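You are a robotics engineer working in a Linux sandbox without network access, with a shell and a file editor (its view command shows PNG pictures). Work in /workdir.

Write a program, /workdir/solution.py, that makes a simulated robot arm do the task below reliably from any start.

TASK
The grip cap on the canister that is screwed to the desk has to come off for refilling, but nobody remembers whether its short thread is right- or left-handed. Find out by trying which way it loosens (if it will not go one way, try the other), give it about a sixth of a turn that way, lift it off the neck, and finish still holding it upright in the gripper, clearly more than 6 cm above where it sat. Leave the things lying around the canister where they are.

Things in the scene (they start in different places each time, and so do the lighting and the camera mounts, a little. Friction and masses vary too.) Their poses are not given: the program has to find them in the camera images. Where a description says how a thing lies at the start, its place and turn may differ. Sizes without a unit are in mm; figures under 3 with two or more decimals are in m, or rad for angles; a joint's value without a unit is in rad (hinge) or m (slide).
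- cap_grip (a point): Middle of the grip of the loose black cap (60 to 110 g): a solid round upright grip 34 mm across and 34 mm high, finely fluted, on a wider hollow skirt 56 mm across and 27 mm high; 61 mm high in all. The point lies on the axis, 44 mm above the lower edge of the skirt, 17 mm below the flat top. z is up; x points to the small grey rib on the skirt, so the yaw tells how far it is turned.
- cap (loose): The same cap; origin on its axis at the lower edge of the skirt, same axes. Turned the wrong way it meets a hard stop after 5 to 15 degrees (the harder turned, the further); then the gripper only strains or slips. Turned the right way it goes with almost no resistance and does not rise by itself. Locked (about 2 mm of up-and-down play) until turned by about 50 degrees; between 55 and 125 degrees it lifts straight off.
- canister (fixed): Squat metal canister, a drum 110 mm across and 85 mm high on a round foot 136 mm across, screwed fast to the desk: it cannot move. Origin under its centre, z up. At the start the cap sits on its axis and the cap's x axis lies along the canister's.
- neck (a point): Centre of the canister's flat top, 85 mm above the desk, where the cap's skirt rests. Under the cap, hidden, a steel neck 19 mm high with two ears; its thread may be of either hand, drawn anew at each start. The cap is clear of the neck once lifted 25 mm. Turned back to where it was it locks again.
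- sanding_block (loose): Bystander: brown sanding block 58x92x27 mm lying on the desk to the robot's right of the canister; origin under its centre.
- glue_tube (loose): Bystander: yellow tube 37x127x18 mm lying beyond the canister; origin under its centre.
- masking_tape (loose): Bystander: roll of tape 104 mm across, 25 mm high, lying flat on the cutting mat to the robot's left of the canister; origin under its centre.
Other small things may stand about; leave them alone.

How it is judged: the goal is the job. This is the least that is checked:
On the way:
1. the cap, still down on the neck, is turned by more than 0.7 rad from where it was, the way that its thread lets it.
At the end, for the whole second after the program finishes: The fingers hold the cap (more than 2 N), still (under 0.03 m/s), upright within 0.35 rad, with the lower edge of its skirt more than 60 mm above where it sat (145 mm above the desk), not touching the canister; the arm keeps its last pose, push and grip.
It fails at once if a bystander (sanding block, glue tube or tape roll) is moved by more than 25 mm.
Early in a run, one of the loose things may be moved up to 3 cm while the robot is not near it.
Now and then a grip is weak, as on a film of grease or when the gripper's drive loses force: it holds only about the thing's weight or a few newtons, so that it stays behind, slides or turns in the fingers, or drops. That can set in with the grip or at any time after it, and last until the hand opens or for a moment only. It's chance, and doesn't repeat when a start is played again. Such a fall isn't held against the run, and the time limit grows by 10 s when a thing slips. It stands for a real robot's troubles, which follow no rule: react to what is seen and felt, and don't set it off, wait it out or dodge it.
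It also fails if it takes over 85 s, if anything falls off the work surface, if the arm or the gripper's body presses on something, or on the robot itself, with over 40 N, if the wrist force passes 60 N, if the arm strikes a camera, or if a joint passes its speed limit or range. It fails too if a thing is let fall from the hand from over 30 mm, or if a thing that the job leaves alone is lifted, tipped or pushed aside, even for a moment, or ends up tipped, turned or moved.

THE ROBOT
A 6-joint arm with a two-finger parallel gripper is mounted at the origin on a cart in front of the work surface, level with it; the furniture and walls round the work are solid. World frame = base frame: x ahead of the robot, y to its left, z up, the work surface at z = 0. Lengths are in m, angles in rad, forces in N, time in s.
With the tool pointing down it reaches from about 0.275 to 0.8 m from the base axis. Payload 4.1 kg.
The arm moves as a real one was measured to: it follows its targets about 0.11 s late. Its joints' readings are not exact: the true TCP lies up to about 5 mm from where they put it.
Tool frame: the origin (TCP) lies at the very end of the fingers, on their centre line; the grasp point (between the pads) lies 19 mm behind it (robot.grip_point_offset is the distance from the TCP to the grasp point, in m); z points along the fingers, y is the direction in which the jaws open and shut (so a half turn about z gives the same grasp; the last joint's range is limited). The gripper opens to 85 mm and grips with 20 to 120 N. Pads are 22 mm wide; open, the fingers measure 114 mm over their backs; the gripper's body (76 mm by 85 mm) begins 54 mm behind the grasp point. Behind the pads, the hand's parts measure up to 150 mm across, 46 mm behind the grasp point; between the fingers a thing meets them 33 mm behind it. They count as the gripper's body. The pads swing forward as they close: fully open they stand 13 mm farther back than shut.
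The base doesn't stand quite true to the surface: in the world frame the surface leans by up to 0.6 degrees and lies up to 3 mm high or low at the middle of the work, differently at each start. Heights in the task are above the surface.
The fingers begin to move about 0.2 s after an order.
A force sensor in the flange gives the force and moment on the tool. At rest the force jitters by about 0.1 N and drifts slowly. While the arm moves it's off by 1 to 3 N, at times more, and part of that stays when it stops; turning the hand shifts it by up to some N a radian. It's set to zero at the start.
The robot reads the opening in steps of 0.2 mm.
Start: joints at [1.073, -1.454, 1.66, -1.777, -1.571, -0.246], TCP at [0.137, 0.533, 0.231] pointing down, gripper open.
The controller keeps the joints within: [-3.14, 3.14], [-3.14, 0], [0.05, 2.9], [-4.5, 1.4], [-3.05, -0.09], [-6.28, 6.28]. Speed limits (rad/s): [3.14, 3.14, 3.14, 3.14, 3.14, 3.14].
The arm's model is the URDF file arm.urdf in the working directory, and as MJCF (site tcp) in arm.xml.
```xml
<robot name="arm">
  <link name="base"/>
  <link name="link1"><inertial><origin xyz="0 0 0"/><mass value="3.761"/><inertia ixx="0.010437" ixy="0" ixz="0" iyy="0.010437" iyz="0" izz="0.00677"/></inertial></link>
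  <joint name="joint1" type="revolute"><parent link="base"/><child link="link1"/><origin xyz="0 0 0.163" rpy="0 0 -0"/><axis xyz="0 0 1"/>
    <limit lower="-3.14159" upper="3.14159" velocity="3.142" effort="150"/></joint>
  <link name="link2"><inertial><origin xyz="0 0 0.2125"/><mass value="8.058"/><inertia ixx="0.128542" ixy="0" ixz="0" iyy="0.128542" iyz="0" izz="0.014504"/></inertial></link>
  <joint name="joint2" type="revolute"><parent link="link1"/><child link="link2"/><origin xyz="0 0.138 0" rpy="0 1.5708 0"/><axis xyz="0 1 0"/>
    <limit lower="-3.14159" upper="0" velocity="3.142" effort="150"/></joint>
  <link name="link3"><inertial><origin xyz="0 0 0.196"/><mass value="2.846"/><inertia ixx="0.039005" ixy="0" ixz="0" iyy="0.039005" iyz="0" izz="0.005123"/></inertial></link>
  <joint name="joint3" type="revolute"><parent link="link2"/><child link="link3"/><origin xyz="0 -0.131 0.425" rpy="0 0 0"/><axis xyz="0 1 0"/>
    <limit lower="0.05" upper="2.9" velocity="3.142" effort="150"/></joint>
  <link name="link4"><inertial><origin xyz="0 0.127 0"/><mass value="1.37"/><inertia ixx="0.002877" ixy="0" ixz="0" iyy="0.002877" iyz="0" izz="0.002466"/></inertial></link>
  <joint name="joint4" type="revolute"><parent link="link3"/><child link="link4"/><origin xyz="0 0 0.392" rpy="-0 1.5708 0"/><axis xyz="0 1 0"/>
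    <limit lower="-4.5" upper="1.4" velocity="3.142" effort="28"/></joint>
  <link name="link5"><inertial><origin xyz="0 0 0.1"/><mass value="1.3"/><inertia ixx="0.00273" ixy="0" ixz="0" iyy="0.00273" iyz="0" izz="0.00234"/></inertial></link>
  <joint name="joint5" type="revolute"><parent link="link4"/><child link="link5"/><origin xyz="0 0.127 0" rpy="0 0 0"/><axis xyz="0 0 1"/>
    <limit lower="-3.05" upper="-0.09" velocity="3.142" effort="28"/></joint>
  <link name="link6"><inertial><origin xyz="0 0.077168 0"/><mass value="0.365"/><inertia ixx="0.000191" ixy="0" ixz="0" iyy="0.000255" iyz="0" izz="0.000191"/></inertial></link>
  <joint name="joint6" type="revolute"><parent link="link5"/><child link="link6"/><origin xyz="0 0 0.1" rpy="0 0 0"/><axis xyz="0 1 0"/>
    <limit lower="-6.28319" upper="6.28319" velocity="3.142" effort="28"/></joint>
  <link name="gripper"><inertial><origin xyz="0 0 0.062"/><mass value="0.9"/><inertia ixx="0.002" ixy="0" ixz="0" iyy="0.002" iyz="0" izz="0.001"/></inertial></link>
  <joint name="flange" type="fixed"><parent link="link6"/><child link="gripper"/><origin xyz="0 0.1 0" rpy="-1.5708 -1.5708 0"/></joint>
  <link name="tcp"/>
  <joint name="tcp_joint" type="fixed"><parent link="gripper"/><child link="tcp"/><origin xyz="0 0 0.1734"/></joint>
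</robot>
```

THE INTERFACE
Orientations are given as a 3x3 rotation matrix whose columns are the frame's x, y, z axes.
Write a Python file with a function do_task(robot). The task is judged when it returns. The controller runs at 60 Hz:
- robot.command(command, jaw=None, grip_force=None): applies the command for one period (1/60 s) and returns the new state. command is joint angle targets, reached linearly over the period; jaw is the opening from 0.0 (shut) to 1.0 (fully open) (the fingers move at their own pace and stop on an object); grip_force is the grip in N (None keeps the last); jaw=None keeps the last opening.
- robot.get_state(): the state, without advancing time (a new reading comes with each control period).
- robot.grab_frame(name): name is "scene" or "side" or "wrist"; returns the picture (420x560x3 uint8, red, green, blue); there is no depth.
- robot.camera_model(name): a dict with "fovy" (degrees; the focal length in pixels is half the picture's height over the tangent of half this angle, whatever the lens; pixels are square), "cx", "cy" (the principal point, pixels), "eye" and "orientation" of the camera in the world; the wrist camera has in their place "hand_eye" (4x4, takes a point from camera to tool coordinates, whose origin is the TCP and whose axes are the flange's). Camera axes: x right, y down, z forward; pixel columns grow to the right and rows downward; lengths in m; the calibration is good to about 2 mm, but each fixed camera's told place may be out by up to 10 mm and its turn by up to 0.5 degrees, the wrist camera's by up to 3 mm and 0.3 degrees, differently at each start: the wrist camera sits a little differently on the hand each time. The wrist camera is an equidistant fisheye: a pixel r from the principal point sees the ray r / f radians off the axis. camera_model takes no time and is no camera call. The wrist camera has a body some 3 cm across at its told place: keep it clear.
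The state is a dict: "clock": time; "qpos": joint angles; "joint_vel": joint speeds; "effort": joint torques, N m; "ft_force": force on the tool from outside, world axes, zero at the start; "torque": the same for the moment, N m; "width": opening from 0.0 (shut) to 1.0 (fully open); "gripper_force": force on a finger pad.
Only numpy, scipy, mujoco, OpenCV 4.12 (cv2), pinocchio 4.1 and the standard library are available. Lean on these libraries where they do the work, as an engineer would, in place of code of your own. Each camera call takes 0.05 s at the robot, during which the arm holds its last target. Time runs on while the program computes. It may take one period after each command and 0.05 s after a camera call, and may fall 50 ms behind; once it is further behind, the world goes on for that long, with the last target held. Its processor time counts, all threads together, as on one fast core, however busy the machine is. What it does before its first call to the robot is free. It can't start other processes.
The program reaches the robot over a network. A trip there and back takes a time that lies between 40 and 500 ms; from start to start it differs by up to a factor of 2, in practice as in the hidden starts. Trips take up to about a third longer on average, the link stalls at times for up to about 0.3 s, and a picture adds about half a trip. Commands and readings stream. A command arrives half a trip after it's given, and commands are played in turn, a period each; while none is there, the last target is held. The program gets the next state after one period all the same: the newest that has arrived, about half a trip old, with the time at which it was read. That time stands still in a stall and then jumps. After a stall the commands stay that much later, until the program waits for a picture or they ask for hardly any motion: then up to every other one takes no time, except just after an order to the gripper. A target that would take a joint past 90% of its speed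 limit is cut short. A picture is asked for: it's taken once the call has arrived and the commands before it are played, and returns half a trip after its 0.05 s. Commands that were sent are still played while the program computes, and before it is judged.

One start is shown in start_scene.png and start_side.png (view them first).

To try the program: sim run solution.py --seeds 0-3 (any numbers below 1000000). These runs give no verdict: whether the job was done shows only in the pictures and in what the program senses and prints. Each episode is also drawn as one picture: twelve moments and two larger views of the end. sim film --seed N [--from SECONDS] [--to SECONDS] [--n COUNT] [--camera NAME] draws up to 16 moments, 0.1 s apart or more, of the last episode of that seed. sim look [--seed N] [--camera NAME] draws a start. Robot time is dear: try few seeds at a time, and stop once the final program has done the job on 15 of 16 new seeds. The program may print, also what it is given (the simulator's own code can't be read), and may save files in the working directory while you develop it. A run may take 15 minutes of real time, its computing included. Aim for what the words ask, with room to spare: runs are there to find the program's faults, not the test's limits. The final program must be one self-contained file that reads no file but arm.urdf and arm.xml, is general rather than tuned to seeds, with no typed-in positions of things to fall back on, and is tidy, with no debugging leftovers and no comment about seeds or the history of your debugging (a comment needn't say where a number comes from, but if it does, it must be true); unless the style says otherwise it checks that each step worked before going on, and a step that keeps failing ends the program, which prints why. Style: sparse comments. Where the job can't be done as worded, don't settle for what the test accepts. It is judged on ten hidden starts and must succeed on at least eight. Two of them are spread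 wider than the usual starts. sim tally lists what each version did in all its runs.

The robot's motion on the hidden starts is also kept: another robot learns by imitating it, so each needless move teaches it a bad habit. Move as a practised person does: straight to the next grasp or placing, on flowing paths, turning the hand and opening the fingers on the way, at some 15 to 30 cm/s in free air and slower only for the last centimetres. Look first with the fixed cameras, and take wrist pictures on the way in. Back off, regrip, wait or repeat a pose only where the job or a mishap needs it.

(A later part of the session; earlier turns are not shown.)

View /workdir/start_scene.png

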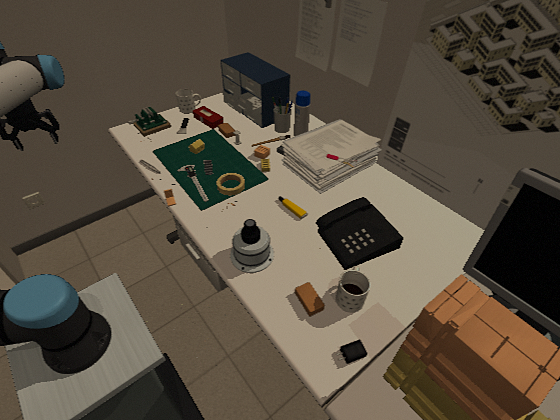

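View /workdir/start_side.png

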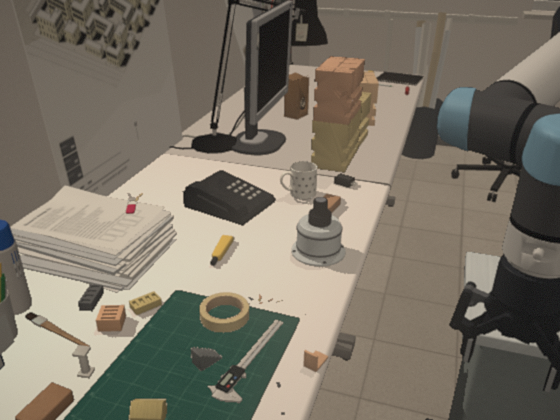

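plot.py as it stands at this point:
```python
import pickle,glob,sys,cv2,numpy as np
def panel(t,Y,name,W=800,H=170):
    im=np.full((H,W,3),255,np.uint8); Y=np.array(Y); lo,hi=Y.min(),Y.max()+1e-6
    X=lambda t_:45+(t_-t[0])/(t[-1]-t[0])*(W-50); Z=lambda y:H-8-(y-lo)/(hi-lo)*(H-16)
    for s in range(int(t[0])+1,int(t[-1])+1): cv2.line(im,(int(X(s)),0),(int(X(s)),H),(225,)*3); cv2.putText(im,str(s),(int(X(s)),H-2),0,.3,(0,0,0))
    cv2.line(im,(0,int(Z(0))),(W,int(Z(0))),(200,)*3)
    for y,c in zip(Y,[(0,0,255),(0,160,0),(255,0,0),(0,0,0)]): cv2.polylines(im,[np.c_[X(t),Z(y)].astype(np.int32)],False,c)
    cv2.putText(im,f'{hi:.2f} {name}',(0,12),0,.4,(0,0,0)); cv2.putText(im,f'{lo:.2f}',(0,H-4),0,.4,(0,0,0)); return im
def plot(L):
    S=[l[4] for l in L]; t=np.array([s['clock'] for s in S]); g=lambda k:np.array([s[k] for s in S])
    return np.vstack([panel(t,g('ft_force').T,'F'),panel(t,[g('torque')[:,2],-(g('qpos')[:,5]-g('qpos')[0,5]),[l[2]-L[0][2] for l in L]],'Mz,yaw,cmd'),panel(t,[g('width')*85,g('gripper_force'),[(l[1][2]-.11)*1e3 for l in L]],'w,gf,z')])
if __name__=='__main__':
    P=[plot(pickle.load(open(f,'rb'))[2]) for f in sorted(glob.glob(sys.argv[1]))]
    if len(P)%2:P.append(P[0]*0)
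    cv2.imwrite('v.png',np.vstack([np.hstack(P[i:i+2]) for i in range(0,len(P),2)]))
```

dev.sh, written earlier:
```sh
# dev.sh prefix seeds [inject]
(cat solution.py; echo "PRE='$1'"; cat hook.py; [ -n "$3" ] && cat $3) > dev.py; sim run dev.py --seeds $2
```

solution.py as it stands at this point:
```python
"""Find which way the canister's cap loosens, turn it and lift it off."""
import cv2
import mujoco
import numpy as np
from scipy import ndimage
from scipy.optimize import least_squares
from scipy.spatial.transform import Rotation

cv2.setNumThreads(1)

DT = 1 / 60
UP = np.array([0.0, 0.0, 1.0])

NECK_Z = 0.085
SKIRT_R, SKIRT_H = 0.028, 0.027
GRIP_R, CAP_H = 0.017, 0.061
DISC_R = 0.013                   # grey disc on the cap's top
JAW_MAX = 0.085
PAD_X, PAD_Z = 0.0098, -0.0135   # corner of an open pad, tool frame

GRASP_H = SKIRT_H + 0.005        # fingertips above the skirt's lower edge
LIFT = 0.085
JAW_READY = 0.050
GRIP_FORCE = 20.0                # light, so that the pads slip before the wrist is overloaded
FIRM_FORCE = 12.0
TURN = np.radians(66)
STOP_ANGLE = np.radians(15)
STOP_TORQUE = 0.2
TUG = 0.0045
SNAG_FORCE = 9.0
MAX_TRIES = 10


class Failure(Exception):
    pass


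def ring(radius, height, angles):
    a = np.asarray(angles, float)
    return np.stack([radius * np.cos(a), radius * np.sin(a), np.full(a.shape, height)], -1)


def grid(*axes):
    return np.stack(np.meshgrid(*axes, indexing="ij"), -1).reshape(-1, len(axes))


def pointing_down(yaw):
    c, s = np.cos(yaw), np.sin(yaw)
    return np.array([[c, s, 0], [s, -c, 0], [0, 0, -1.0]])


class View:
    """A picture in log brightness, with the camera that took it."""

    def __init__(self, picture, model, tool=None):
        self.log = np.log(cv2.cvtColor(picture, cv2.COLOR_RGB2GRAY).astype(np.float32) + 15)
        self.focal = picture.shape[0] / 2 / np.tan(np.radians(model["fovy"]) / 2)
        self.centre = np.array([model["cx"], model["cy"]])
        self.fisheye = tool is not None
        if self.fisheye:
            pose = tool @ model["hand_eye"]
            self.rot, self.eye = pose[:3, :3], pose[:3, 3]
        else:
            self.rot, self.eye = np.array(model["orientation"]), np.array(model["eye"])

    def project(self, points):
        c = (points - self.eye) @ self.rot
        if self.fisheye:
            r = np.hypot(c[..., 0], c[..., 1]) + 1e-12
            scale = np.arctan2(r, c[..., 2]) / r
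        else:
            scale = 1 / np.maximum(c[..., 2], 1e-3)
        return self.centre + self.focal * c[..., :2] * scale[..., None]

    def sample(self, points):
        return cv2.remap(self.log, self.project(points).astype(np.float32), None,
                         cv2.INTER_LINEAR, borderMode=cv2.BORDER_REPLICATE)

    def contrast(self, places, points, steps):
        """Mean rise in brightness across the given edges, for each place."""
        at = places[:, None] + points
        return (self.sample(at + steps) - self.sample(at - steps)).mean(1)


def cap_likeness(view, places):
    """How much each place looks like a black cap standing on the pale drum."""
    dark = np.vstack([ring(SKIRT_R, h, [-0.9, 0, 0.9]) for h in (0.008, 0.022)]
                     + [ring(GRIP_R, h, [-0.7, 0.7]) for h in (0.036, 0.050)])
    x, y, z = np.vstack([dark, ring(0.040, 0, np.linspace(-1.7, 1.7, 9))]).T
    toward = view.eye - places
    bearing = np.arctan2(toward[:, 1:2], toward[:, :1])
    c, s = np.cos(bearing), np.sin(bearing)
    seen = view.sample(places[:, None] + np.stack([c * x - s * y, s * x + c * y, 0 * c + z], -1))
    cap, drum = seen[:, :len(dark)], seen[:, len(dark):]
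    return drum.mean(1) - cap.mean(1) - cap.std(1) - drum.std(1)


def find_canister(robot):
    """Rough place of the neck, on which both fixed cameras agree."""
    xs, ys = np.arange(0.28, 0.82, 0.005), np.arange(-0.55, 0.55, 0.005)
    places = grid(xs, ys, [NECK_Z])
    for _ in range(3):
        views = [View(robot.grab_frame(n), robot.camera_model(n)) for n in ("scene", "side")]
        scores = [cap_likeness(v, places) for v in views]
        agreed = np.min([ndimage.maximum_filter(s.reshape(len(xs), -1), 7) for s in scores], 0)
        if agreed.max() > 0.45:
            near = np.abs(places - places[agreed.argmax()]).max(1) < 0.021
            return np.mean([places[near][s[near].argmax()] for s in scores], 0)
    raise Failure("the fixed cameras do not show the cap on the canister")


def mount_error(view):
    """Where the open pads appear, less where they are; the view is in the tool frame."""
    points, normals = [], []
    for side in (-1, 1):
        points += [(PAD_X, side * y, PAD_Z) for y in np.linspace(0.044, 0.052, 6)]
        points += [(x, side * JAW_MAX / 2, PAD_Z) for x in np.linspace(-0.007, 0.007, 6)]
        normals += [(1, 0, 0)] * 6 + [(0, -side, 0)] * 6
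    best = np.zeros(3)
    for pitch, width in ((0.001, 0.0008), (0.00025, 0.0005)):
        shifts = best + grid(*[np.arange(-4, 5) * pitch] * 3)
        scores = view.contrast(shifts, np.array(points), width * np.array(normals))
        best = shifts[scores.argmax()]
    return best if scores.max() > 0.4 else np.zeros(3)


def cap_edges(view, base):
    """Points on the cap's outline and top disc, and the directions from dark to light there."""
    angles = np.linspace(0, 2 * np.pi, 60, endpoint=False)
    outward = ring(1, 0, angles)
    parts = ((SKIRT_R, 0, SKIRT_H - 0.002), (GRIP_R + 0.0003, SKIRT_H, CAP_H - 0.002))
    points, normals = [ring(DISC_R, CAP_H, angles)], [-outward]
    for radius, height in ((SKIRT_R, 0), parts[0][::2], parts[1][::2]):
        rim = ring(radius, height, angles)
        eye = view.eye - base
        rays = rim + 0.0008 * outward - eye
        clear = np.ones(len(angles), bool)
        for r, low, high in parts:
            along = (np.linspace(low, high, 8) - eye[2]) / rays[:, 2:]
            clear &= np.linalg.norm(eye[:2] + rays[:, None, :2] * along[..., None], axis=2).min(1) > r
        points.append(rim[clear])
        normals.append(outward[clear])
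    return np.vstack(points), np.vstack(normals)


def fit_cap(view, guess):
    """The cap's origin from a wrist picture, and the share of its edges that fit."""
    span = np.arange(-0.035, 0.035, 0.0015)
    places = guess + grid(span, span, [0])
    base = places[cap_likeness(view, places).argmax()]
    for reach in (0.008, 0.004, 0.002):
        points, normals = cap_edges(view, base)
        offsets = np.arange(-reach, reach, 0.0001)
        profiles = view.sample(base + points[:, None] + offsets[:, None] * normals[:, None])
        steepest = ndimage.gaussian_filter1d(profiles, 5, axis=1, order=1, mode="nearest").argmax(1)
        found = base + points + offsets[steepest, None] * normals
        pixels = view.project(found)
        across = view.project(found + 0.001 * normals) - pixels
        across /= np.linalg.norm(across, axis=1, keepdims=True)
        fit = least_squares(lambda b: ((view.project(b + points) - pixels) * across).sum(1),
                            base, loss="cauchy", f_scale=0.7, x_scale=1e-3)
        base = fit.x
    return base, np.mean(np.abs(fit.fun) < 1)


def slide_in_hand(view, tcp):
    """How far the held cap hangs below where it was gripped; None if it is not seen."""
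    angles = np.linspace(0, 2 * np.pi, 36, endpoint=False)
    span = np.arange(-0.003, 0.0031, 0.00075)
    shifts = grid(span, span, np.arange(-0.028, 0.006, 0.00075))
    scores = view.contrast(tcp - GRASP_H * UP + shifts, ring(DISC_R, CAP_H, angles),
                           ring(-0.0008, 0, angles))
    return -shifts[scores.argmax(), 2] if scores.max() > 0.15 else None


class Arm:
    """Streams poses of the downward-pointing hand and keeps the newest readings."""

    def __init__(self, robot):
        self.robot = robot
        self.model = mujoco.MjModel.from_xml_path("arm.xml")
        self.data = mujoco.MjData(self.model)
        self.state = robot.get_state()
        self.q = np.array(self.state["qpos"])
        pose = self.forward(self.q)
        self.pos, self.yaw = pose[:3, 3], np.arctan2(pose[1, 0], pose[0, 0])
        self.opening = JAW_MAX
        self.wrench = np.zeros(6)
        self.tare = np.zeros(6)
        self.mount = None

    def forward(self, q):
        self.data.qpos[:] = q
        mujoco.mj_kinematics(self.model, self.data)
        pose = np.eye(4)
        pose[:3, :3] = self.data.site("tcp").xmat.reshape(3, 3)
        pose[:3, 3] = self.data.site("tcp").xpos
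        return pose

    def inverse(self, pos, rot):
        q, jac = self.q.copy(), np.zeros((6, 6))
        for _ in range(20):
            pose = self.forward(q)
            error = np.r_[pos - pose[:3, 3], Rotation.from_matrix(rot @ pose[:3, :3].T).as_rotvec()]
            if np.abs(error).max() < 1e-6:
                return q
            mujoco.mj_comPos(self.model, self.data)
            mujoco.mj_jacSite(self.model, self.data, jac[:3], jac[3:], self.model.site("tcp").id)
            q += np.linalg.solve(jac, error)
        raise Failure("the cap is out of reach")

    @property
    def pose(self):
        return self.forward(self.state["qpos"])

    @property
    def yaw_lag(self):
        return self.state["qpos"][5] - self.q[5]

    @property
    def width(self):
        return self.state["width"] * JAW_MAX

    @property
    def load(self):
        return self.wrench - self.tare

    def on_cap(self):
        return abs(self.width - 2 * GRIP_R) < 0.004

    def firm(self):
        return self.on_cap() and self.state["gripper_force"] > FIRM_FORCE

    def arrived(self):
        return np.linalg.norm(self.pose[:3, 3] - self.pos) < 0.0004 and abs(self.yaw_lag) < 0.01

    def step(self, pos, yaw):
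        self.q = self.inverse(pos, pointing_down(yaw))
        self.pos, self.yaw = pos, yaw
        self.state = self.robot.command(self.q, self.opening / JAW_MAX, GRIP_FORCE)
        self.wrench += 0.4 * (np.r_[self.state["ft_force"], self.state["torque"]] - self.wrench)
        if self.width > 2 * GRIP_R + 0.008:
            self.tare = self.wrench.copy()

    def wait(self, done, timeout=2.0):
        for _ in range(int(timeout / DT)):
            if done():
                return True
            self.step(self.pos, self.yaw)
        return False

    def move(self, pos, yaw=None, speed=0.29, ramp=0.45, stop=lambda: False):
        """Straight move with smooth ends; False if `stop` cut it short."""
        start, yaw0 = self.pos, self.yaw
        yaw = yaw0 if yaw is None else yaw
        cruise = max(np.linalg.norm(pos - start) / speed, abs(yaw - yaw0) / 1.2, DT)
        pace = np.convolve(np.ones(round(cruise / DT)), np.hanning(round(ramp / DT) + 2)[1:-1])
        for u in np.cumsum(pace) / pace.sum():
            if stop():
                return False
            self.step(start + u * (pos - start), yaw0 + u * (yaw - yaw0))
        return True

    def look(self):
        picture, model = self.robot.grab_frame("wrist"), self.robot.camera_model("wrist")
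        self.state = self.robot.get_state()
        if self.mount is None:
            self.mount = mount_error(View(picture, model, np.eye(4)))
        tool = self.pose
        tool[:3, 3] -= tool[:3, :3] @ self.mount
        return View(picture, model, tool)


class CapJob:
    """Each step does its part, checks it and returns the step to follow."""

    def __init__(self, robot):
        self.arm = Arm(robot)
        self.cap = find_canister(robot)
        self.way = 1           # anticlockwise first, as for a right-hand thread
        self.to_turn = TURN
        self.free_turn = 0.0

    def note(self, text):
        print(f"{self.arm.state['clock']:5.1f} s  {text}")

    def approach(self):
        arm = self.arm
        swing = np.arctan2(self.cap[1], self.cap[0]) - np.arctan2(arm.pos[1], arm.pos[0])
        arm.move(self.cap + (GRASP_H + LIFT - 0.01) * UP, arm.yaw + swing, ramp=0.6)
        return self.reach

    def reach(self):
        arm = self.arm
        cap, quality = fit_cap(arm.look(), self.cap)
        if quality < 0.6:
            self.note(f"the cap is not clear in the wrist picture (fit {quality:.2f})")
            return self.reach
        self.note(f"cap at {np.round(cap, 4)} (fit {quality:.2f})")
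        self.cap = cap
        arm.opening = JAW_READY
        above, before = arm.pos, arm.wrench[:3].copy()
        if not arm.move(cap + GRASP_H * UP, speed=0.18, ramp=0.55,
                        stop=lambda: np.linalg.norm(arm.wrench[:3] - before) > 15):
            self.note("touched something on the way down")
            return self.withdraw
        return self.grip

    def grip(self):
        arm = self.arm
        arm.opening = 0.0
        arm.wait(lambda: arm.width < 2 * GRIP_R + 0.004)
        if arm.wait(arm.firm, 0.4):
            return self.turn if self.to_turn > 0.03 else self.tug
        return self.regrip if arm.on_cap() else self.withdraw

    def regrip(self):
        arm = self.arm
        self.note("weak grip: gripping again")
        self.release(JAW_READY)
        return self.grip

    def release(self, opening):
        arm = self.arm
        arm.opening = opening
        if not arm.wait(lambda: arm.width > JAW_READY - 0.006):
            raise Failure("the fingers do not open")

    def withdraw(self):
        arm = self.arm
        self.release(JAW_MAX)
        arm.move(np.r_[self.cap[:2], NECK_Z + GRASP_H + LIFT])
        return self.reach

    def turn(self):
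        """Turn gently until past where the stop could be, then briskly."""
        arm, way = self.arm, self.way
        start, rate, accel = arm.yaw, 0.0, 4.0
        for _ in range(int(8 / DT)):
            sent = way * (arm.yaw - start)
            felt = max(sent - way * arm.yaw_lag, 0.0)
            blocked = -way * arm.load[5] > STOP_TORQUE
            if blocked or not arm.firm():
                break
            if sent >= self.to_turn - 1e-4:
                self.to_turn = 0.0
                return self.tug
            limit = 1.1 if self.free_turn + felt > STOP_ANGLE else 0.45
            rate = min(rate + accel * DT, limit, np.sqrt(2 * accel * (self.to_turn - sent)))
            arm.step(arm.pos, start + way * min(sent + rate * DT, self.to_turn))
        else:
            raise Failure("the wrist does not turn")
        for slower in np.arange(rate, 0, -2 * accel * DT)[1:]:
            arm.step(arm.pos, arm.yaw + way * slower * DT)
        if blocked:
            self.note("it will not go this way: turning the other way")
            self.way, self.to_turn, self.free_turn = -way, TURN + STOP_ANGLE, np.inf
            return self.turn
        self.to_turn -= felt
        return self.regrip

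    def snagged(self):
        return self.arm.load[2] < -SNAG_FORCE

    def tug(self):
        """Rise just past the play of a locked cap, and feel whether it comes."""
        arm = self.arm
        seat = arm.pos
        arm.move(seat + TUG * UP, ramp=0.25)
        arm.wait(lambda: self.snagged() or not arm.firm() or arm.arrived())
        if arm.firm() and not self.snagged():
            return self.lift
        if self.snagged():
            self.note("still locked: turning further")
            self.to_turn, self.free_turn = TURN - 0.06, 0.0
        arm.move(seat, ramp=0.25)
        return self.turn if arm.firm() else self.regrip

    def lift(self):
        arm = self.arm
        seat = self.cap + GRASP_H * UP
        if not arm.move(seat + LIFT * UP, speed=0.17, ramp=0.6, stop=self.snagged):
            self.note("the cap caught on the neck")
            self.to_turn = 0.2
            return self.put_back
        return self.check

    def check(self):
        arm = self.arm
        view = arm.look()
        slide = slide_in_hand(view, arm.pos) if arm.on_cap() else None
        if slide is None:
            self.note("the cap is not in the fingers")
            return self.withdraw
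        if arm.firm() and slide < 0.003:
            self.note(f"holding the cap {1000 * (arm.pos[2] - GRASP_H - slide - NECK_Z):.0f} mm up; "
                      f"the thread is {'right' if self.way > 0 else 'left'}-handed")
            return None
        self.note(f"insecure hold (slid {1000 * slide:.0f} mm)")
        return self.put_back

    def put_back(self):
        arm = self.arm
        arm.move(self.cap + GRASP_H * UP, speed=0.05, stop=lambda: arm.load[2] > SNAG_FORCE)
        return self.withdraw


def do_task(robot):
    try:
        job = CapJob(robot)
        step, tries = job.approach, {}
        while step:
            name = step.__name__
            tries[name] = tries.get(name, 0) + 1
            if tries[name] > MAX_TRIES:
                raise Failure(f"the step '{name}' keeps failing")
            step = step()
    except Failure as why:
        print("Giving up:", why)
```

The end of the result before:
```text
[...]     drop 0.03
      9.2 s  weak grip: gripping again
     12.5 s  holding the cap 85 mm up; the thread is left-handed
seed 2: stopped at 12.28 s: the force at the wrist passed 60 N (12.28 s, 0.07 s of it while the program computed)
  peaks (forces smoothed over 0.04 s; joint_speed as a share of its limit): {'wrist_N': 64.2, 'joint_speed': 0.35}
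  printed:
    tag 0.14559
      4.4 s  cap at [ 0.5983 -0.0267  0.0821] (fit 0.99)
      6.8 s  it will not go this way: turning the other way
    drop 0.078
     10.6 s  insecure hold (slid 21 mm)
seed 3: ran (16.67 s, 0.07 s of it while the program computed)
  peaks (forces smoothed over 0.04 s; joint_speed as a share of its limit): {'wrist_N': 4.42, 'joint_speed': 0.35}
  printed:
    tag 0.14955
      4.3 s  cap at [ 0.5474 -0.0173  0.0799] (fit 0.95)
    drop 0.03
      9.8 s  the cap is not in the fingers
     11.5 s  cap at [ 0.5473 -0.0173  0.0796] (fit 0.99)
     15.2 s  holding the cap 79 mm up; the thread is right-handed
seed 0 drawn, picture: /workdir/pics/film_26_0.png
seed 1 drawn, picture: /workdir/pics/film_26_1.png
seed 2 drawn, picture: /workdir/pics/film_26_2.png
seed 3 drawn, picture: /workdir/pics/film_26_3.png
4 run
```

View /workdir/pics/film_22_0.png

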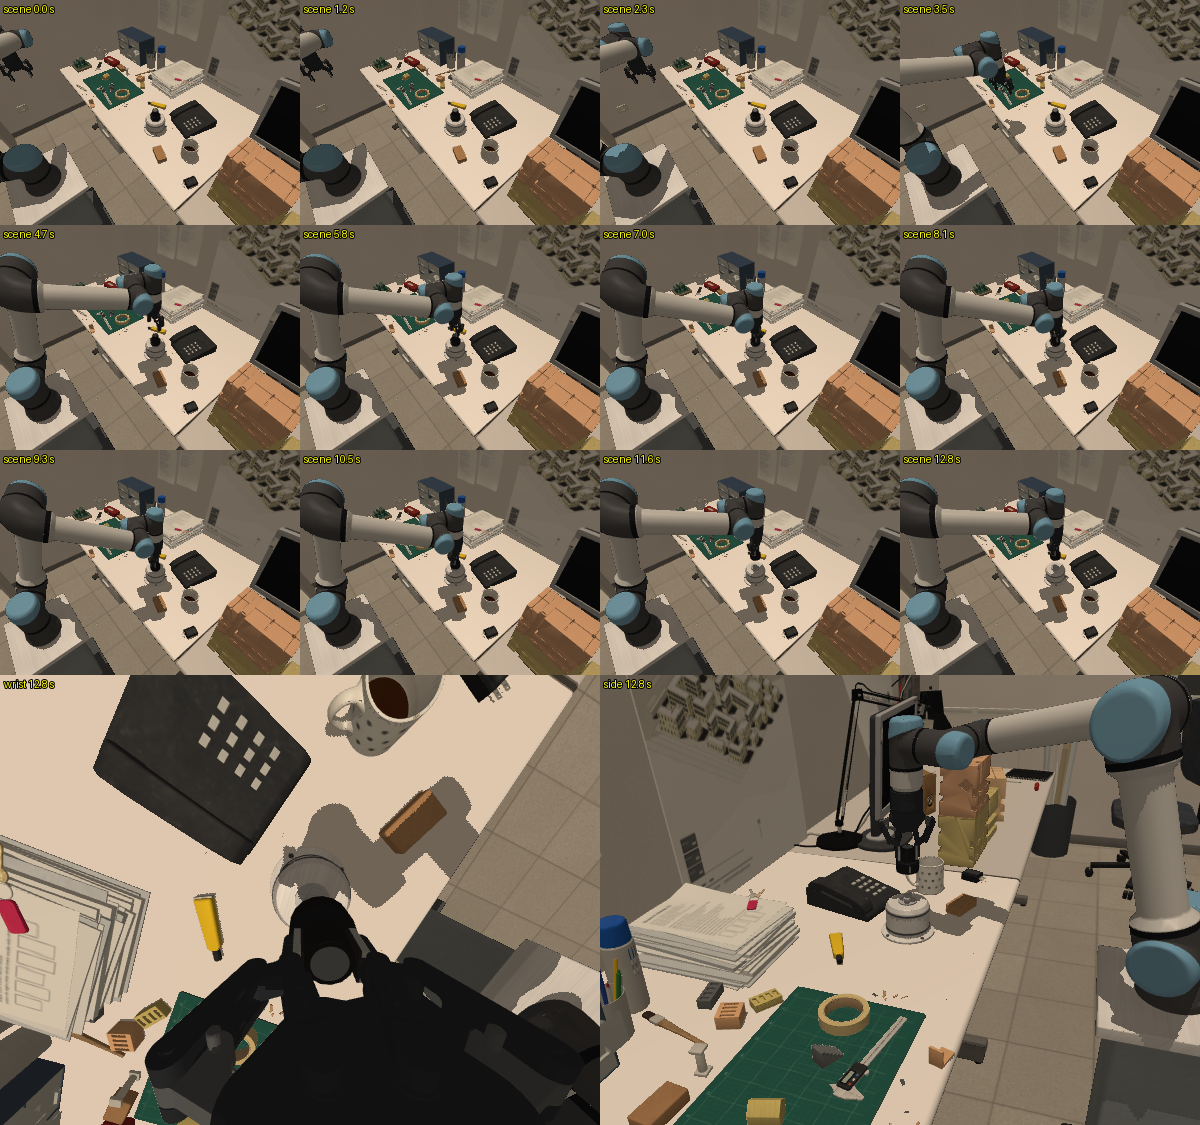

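```bash
cd /workdir; python3 plot.py 'data/b_*'; cat > view4.py <<'E'
import pickle,glob,cv2,numpy as np,sys
rows=[]
for f in sorted(glob.glob(sys.argv[1])):
    P=[cv2.resize((255*(p[1][120:400,160:440]/255)**.6).astype(np.uint8),None,fx=1.2,fy=1.2) for p in pickle.load(open(f,'rb'))[1] if p[0]=='wrist'][:5]
    rows.append(np.hstack(P+[P[0]*0]*(5-len(P)))); print(f)
cv2.imwrite('w.png',np.vstack(rows)[...,::-1])
E
python3 view4.py 'data/b_*'
```

View /workdir/v.png

View /workdir/w.png

```text
data/b_0.14559.pkl
data/b_0.14955.pkl
data/b_0.15316.pkl
data/b_0.17787.pkl
```

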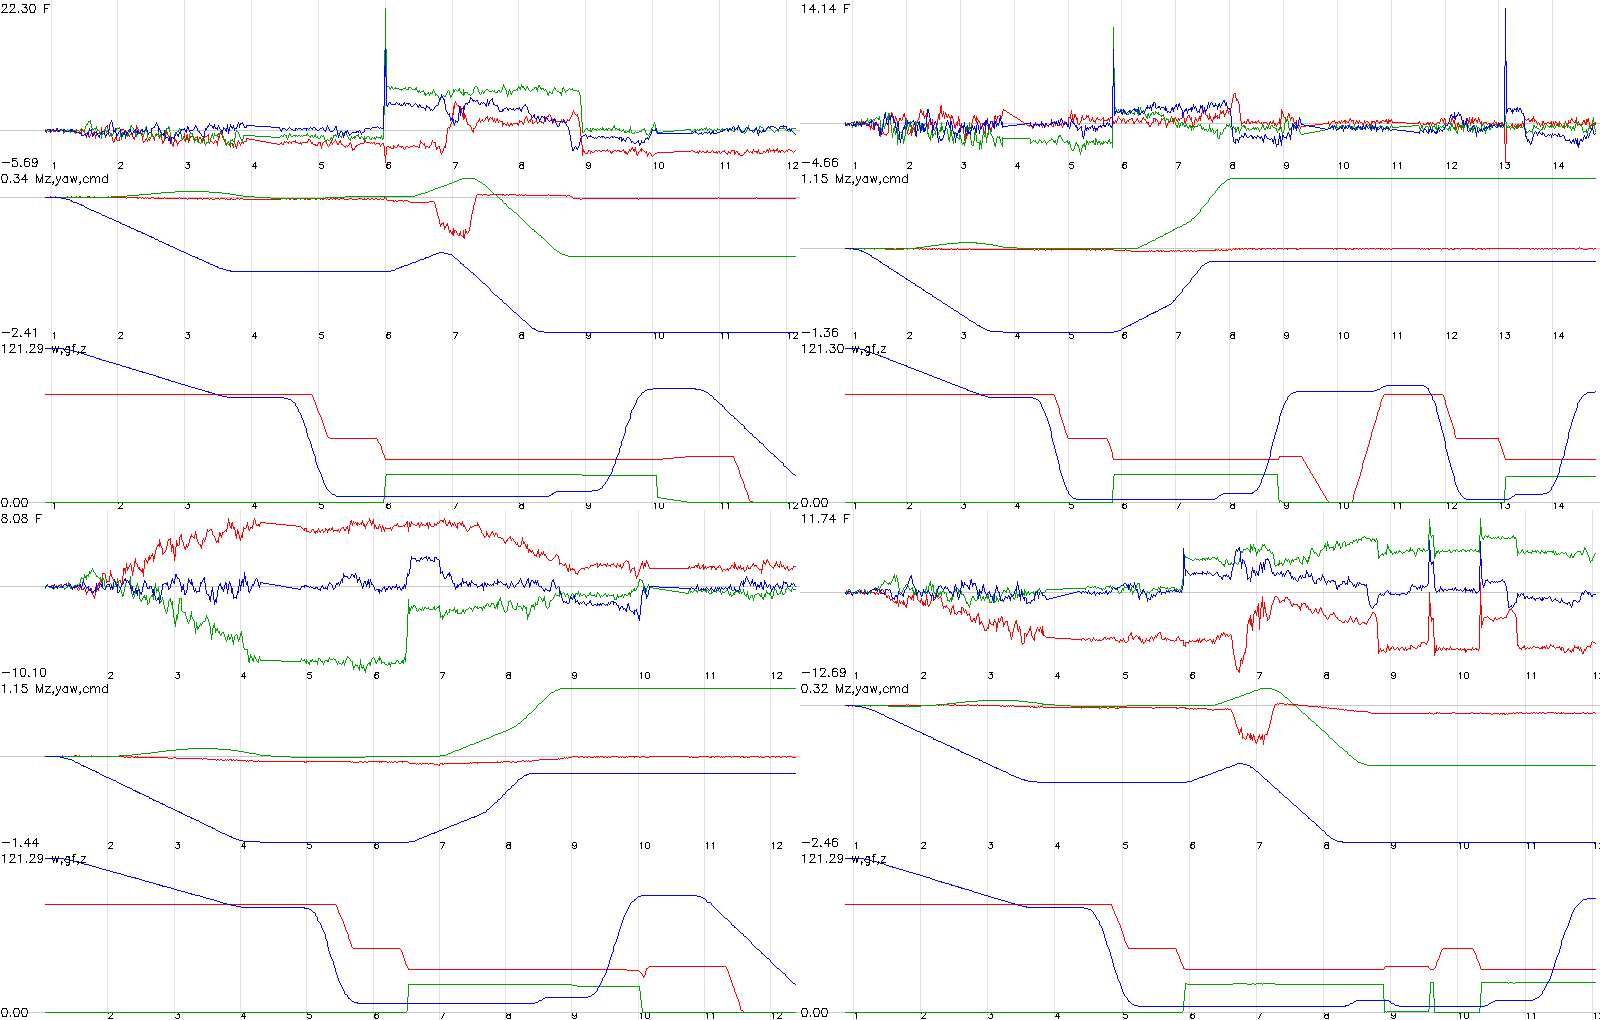

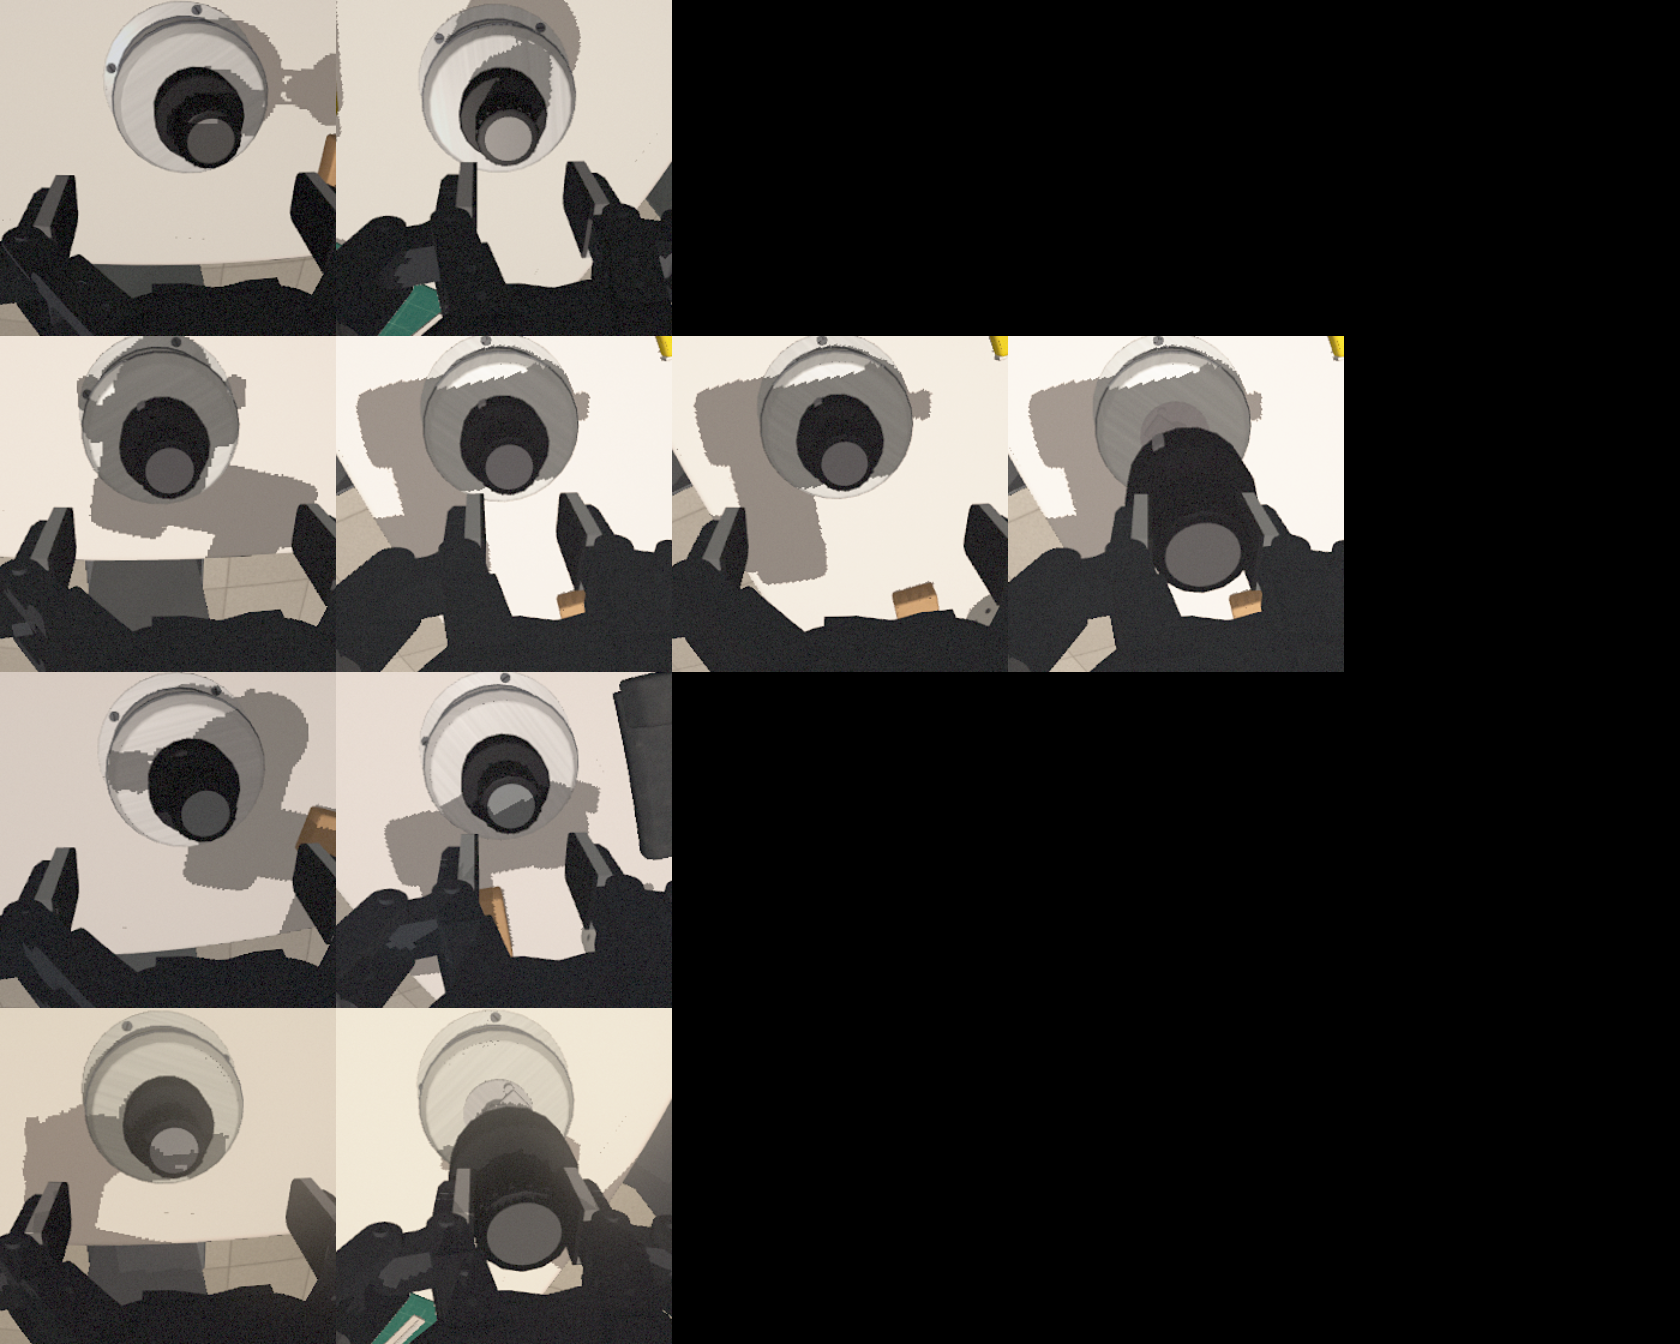

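```bash
cd /workdir; python3 - <<'E'
s=open('solution.py').read()
def rep(a,b):
    global s
    assert s.count(a)==1,a
    s=s.replace(a,b)
rep('''def slide_in_hand(view, tcp):
    """How far the held cap hangs below where it was gripped; None if it is not seen."""''','''def slide_in_hand(view, tcp):
    """How far the held cap hangs below where it was gripped."""''')
rep("return -shifts[scores.argmax(), 2] if scores.max() > 0.15 else None","return -shifts[scores.argmax(), 2]")
rep('''        for _ in range(int(timeout / DT)):
            if done():
                return True
            self.step(self.pos, self.yaw)
        return False
''','''        deadline = self.state["clock"] + timeout
        while not done() and self.state["clock"] < deadline:
            self.step(self.pos, self.yaw)
        return done()
''')
rep("NECK_Z = 0.085\n","NECK_Z, NECK_H = 0.085, 0.019\n")
rep("SNAG_FORCE = 9.0\nMAX_TRIES = 10","SNAG_FORCE = 10.0\nMAX_TRIES = 8")
rep('''        self.to_turn = TURN
        self.free_turn = 0.0
''','''        self.way_known = False
        self.to_turn = TURN
        self.slide = 0.0
''')
a=s.index("    def reach(self):"); b=s.index("    def turn(self):")
s=s[:a]+'''    def reach(self):
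        arm = self.arm
        for _ in range(3):
            cap, quality = fit_cap(arm.look(), self.cap)
            if quality > 0.6:
                break
        else:
            raise Failure("the wrist camera does not show the cap standing on the canister")
        self.note(f"cap at {np.round(cap, 4)} (fit {quality:.2f})")
        self.cap = cap
        goal, before = cap + GRASP_H * UP, arm.wrench[:3].copy()
        for _ in arm.glide(goal, speed=0.18, ramp=0.55):
            if np.linalg.norm(arm.wrench[:3] - before) > 15:
                self.note("touched something on the way down")
                return self.withdraw
            arm.opening = JAW_READY if arm.pos[2] - goal[2] > 0.003 else 0.0
        return self.grip

    def grip(self):
        arm = self.arm
        arm.opening = 0.0
        arm.wait(lambda: arm.width < 2 * GRIP_R + 0.004)
        if arm.wait(arm.firm, 0.3):
            return self.turn if self.to_turn > 0.03 else self.tug
        return self.regrip if arm.on_cap() else self.withdraw

    def regrip(self):
        self.note("weak grip: gripping again")
        self.arm.release()
        return self.grip

    def withdraw(self):
        arm = self.arm
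        arm.release()
        if arm.pos[2] < NECK_Z + GRASP_H + LOOK_H - 0.001:
            arm.move(np.r_[self.cap[:2], NECK_Z + GRASP_H + LOOK_H], speed=0.18)
        return self.reach

'''+s[b:]
rep("(GRASP_H + LIFT - 0.01) * UP","(GRASP_H + LOOK_H) * UP")
rep("LIFT = 0.085\n","LOOK_H = 0.075                   # hand above its grasp, for the wrist picture\nLIFT = 0.088\n")
rep("self.free_turn + felt > STOP_ANGLE","self.way_known or felt > STOP_ANGLE")
rep("self.way, self.to_turn, self.free_turn = -way, TURN + STOP_ANGLE, np.inf","self.way, self.way_known, self.to_turn = -way, True, TURN + STOP_ANGLE")
rep("self.to_turn, self.free_turn = TURN - 0.06, 0.0","self.to_turn = EXTRA_TURN")
rep("STOP_ANGLE = np","EXTRA_TURN = np.radians(62)      # from any locked angle, this does not overshoot the free range\nSTOP_ANGLE = np")
a=s.index("    def move(self"); b=s.index("    def look(self")
s=s[:a]+'''    def glide(self, pos, yaw=None, speed=0.29, ramp=0.45):
        """Straight move with smooth ends; yields after each period."""
        start, yaw0 = self.pos, self.yaw
        yaw = yaw0 if yaw is None else yaw
        cruise = max(np.linalg.norm(pos - start) / speed, abs(yaw - yaw0) / 1.2, DT)
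        pace = np.convolve(np.ones(round(cruise / DT)), np.hanning(round(ramp / DT) + 2)[1:-1])
        for u in np.cumsum(pace) / pace.sum():
            self.step(start + u * (pos - start), yaw0 + u * (yaw - yaw0))
            yield

    def move(self, *args, **kwargs):
        for _ in self.glide(*args, **kwargs):
            pass

    def release(self):
        self.opening = JAW_READY
        if not self.wait(lambda: self.width > JAW_READY - 0.006):
            raise Failure("the fingers do not open")

'''+s[b:]
a=s.index("    def lift(self"); b=s.index("def do_task")
s=s[:a]+'''    def lift(self):
        for _ in self.arm.glide(self.cap + (GRASP_H + LIFT) * UP, speed=0.18, ramp=0.5):
            if self.snagged():
                self.to_turn = STOP_ANGLE
        return self.check

    def check(self):
        """Finish if the cap is held firmly, or has slid only a little and slides no more."""
        arm = self.arm
        self.slide = 0.0
        for _ in range(2):
            earlier, self.slide = self.slide, slide_in_hand(arm.look(), arm.pos)
            if not arm.on_cap():
                self.note("the cap slipped out of the fingers")
                return self.withdraw
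            if not arm.firm() or self.slide > 0.012:
                break
            if self.slide - earlier < 0.002:
                self.note(f"holding the cap {1000 * (arm.pos[2] - GRASP_H - self.slide - NECK_Z):.0f} mm up;"
                          f" it loosened {'anticlockwise' if self.way > 0 else 'clockwise'}")
                return None
        self.note(f"insecure hold (slid {1000 * self.slide:.0f} mm): putting the cap back")
        return self.put_back

    def put_back(self):
        """Lower the cap onto the neck, but not so far that the fingertips could crush down on it."""
        arm = self.arm
        height = NECK_Z + GRASP_H + max(NECK_H - 0.003, self.slide + 0.004)
        for _ in arm.glide(np.r_[self.cap[:2], height], speed=0.08):
            if not arm.on_cap():
                break
        return self.withdraw


'''+s[b:]
open('solution.py','w').write(s)
E
cat > inj1.py <<'E'
_c=Spy.command; DONE=[]
def _cmd(s,q,j=None,f=None):
    h=[.045,.06,.08][int(s.r.camera_model('scene')['eye'][0]*1e5)%3]
    a=ARM[0]
    if j==0 and not DONE and abs(a.yaw)>.7 and a.on_cap() and a.pos[2]>.117+h-.03: DONE.append(len(s.log)); print('drop',h)
    if DONE and len(s.log)<DONE[0]+14 and j==0: j=.0355/.085
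    return _c(s,q,j,f)
Spy.command=_cmd
_m=mount_error
mount_error=lambda v:_m(v)+[0,.0006,0]
E
cat > inj2.py <<'E'
# fake a weak drive reading at the first check, so that put_back runs
_g=Arm.look; N=[0]
def _look(self):
    v=_g(self)
    if self.on_cap() and not N[0]: N[0]=1; self.state=dict(self.state,gripper_force=4.)
    return v
Arm.look=_look
E
bash dev.sh c 10-14 inj1.py | grep -v drawn; bash dev.sh d 15-16 inj2.py| grep -v drawn; python3 view4.py 'data/c_0.?????.pkl'
cat > t4.py <<'E'
import pickle,glob,numpy as np
for f in sorted(glob.glob('data/[acd]_0.?????.pkl')):
    m,P,L=pickle.load(open(f,'rb')); F=np.array([l[4]['ft_force'] for l in L]); i=np.argmax([l[4]['gripper_force']>5 for l in L])
    print(f,(m*1e3).round(1),(F[i+5:i+12].mean(0)-F[i-10:i-3].mean(0)).round(1))
E
python3 t4.py
```

View /workdir/w.png

```text
seed 10: ran (17.68 s, 0.11 s of it while the program computed)
  peaks (forces smoothed over 0.04 s; joint_speed as a share of its limit): {'wrist_N': 5.92, 'joint_speed': 0.33}
  printed:
    tag 0.14550
      4.4 s  cap at [ 0.5293 -0.1357  0.0836] (fit 0.97)
      7.2 s  weak grip: gripping again
    drop 0.08
     11.8 s  the cap slipped out of the fingers
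     12.9 s  cap at [ 0.5297 -0.1364  0.0834] (fit 0.95)
     16.3 s  holding the cap 87 mm up; it loosened anticlockwise
seed 11: ran (17.32 s, 0.11 s of it while the program computed)
  peaks (forces smoothed over 0.04 s; joint_speed as a share of its limit): {'wrist_N': 11.48, 'joint_speed': 0.35}
  printed:
    tag 0.13627
      4.6 s  cap at [ 0.4877 -0.0763  0.0786] (fit 0.99)
      7.0 s  it will not go this way: turning the other way
    drop 0.06
     10.7 s  the cap slipped out of the fingers
     12.1 s  cap at [ 0.4875 -0.0731  0.0781] (fit 0.97)
     15.9 s  holding the cap 83 mm up; it loosened clockwise
seed 12: ran (15.05 s, 0.1 s of it while the program computed)
  peaks (forces smoothed over 0.04 s; joint_speed as a share of its limit): {'wrist_N': 8.09, 'joint_speed': 0.35}
  printed:
    tag 0.16298
      3.9 s  cap at [0.5836 0.0967 0.0828] (fit 0.99)
    drop 0.06
      9.1 s  the cap slipped out of the fingers
     10.2 s  cap at [0.5835 0.0959 0.0814] (fit 0.99)
     13.6 s  holding the cap 86 mm up; it loosened anticlockwise
seed 13: ran (14.72 s, 0.1 s of it while the program computed)
  peaks (forces smoothed over 0.04 s; joint_speed as a share of its limit): {'wrist_N': 8.14, 'joint_speed': 0.35}
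  printed:
    tag 0.16043
      3.7 s  cap at [0.5343 0.0527 0.0831] (fit 0.99)
      5.8 s  it will not go this way: turning the other way
    drop 0.08
      9.2 s  the cap slipped out of the fingers
     10.2 s  cap at [0.5339 0.0544 0.0827] (fit 0.99)
     13.3 s  holding the cap 86 mm up; it loosened clockwise
seed 14: ran (15.13 s, 0.06 s of it while the program computed)
  peaks (forces smoothed over 0.04 s; joint_speed as a share of its limit): {'wrist_N': 12.55, 'joint_speed': 0.35}
  printed:
    tag 0.15361
      4.3 s  cap at [0.6971 0.0127 0.0847] (fit 0.96)
    drop 0.06
      9.3 s  the cap slipped out of the fingers
     10.4 s  cap at [0.6936 0.0157 0.0833] (fit 0.69)
     13.7 s  holding the cap 88 mm up; it loosened anticlockwise
5 run
seed 15: ran (24.55 s, 0.07 s of it while the program computed)
  peaks (forces smoothed over 0.04 s; joint_speed as a share of its limit): {'wrist_N': 34.84, 'joint_speed': 0.35}
  printed:
    tag 0.13162
      3.8 s  cap at [0.5175 0.0736 0.0802] (fit 0.94)
      8.9 s  insecure hold (slid -1 mm): putting the cap back
     11.9 s  cap at [0.5121 0.0688 0.0787] (fit 0.76)
     13.7 s  still locked: turning further
     14.6 s  it will not go this way: turning the other way
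     15.9 s  it will not go this way: turning the other way
     17.3 s  it will not go this way: turning the other way
     18.8 s  it will not go this way: turning the other way
     20.2 s  it will not go this way: turning the other way
     21.6 s  it will not go this way: turning the other way
     23.0 s  it will not go this way: turning the other way
    Giving up: the step 'turn' keeps failing
seed 16: ran (17.32 s, 0.08 s of it while the program computed)
  peaks (forces smoothed over 0.04 s; joint_speed as a share of its limit): {'wrist_N': 6.86, 'joint_speed': 0.35}
  printed:
    tag 0.15209
      4.3 s  cap at [0.6467 0.0608 0.0857] (fit 0.96)
      9.4 s  insecure hold (slid 1 mm): putting the cap back
     12.5 s  cap at [0.647  0.0608 0.0866] (fit 0.96)
     15.9 s  holding the cap 88 mm up; it loosened anticlockwise
2 run
data/c_0.13627.pkl
data/c_0.14550.pkl
data/c_0.15361.pkl
data/c_0.16043.pkl
data/c_0.16298.pkl
data/a_0.14559.pkl [-1.8  1.   0. ] [-0.6  9.   4.3]
data/a_0.14955.pkl [ 0.5  0.8 -1.2] [-0.1  3.8  1.7]
data/a_0.15316.pkl [-1.2  1.5 -1. ] [0.2 6.3 3.4]
data/a_0.16198.pkl [2.5 1.2 1. ] [-0.5  7.2  4.4]
data/a_0.16908.pkl [1.  0.8 2.3] [-0.4  1.5  1.4]
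data/a_0.17787.pkl [-0.8 -1.5 -0.5] [-0.2  4.7  2.7]
data/c_0.13627.pkl [-2.   2.1  1. ] [-0.7  8.3  6.7]
data/c_0.14550.pkl [-1.2 -0.7  1.2] [0.1 4.3 3.2]
data/c_0.15361.pkl [-1.   1.8 -0.5] [-0.2  0.9  1.3]
data/c_0.16043.pkl [ 0.2  2.8 -1.5] [-1.8  2.9  4.1]
data/c_0.16298.pkl [ 1.   1.1 -1.8] [-0.7  1.2  2.6]
data/d_0.13162.pkl [ 0.8 -2.  -1.8] [-2.7  7.5  5.8]
data/d_0.15209.pkl [-1.2  0.2 -1.5] [-1.2  4.2  3.2]
```

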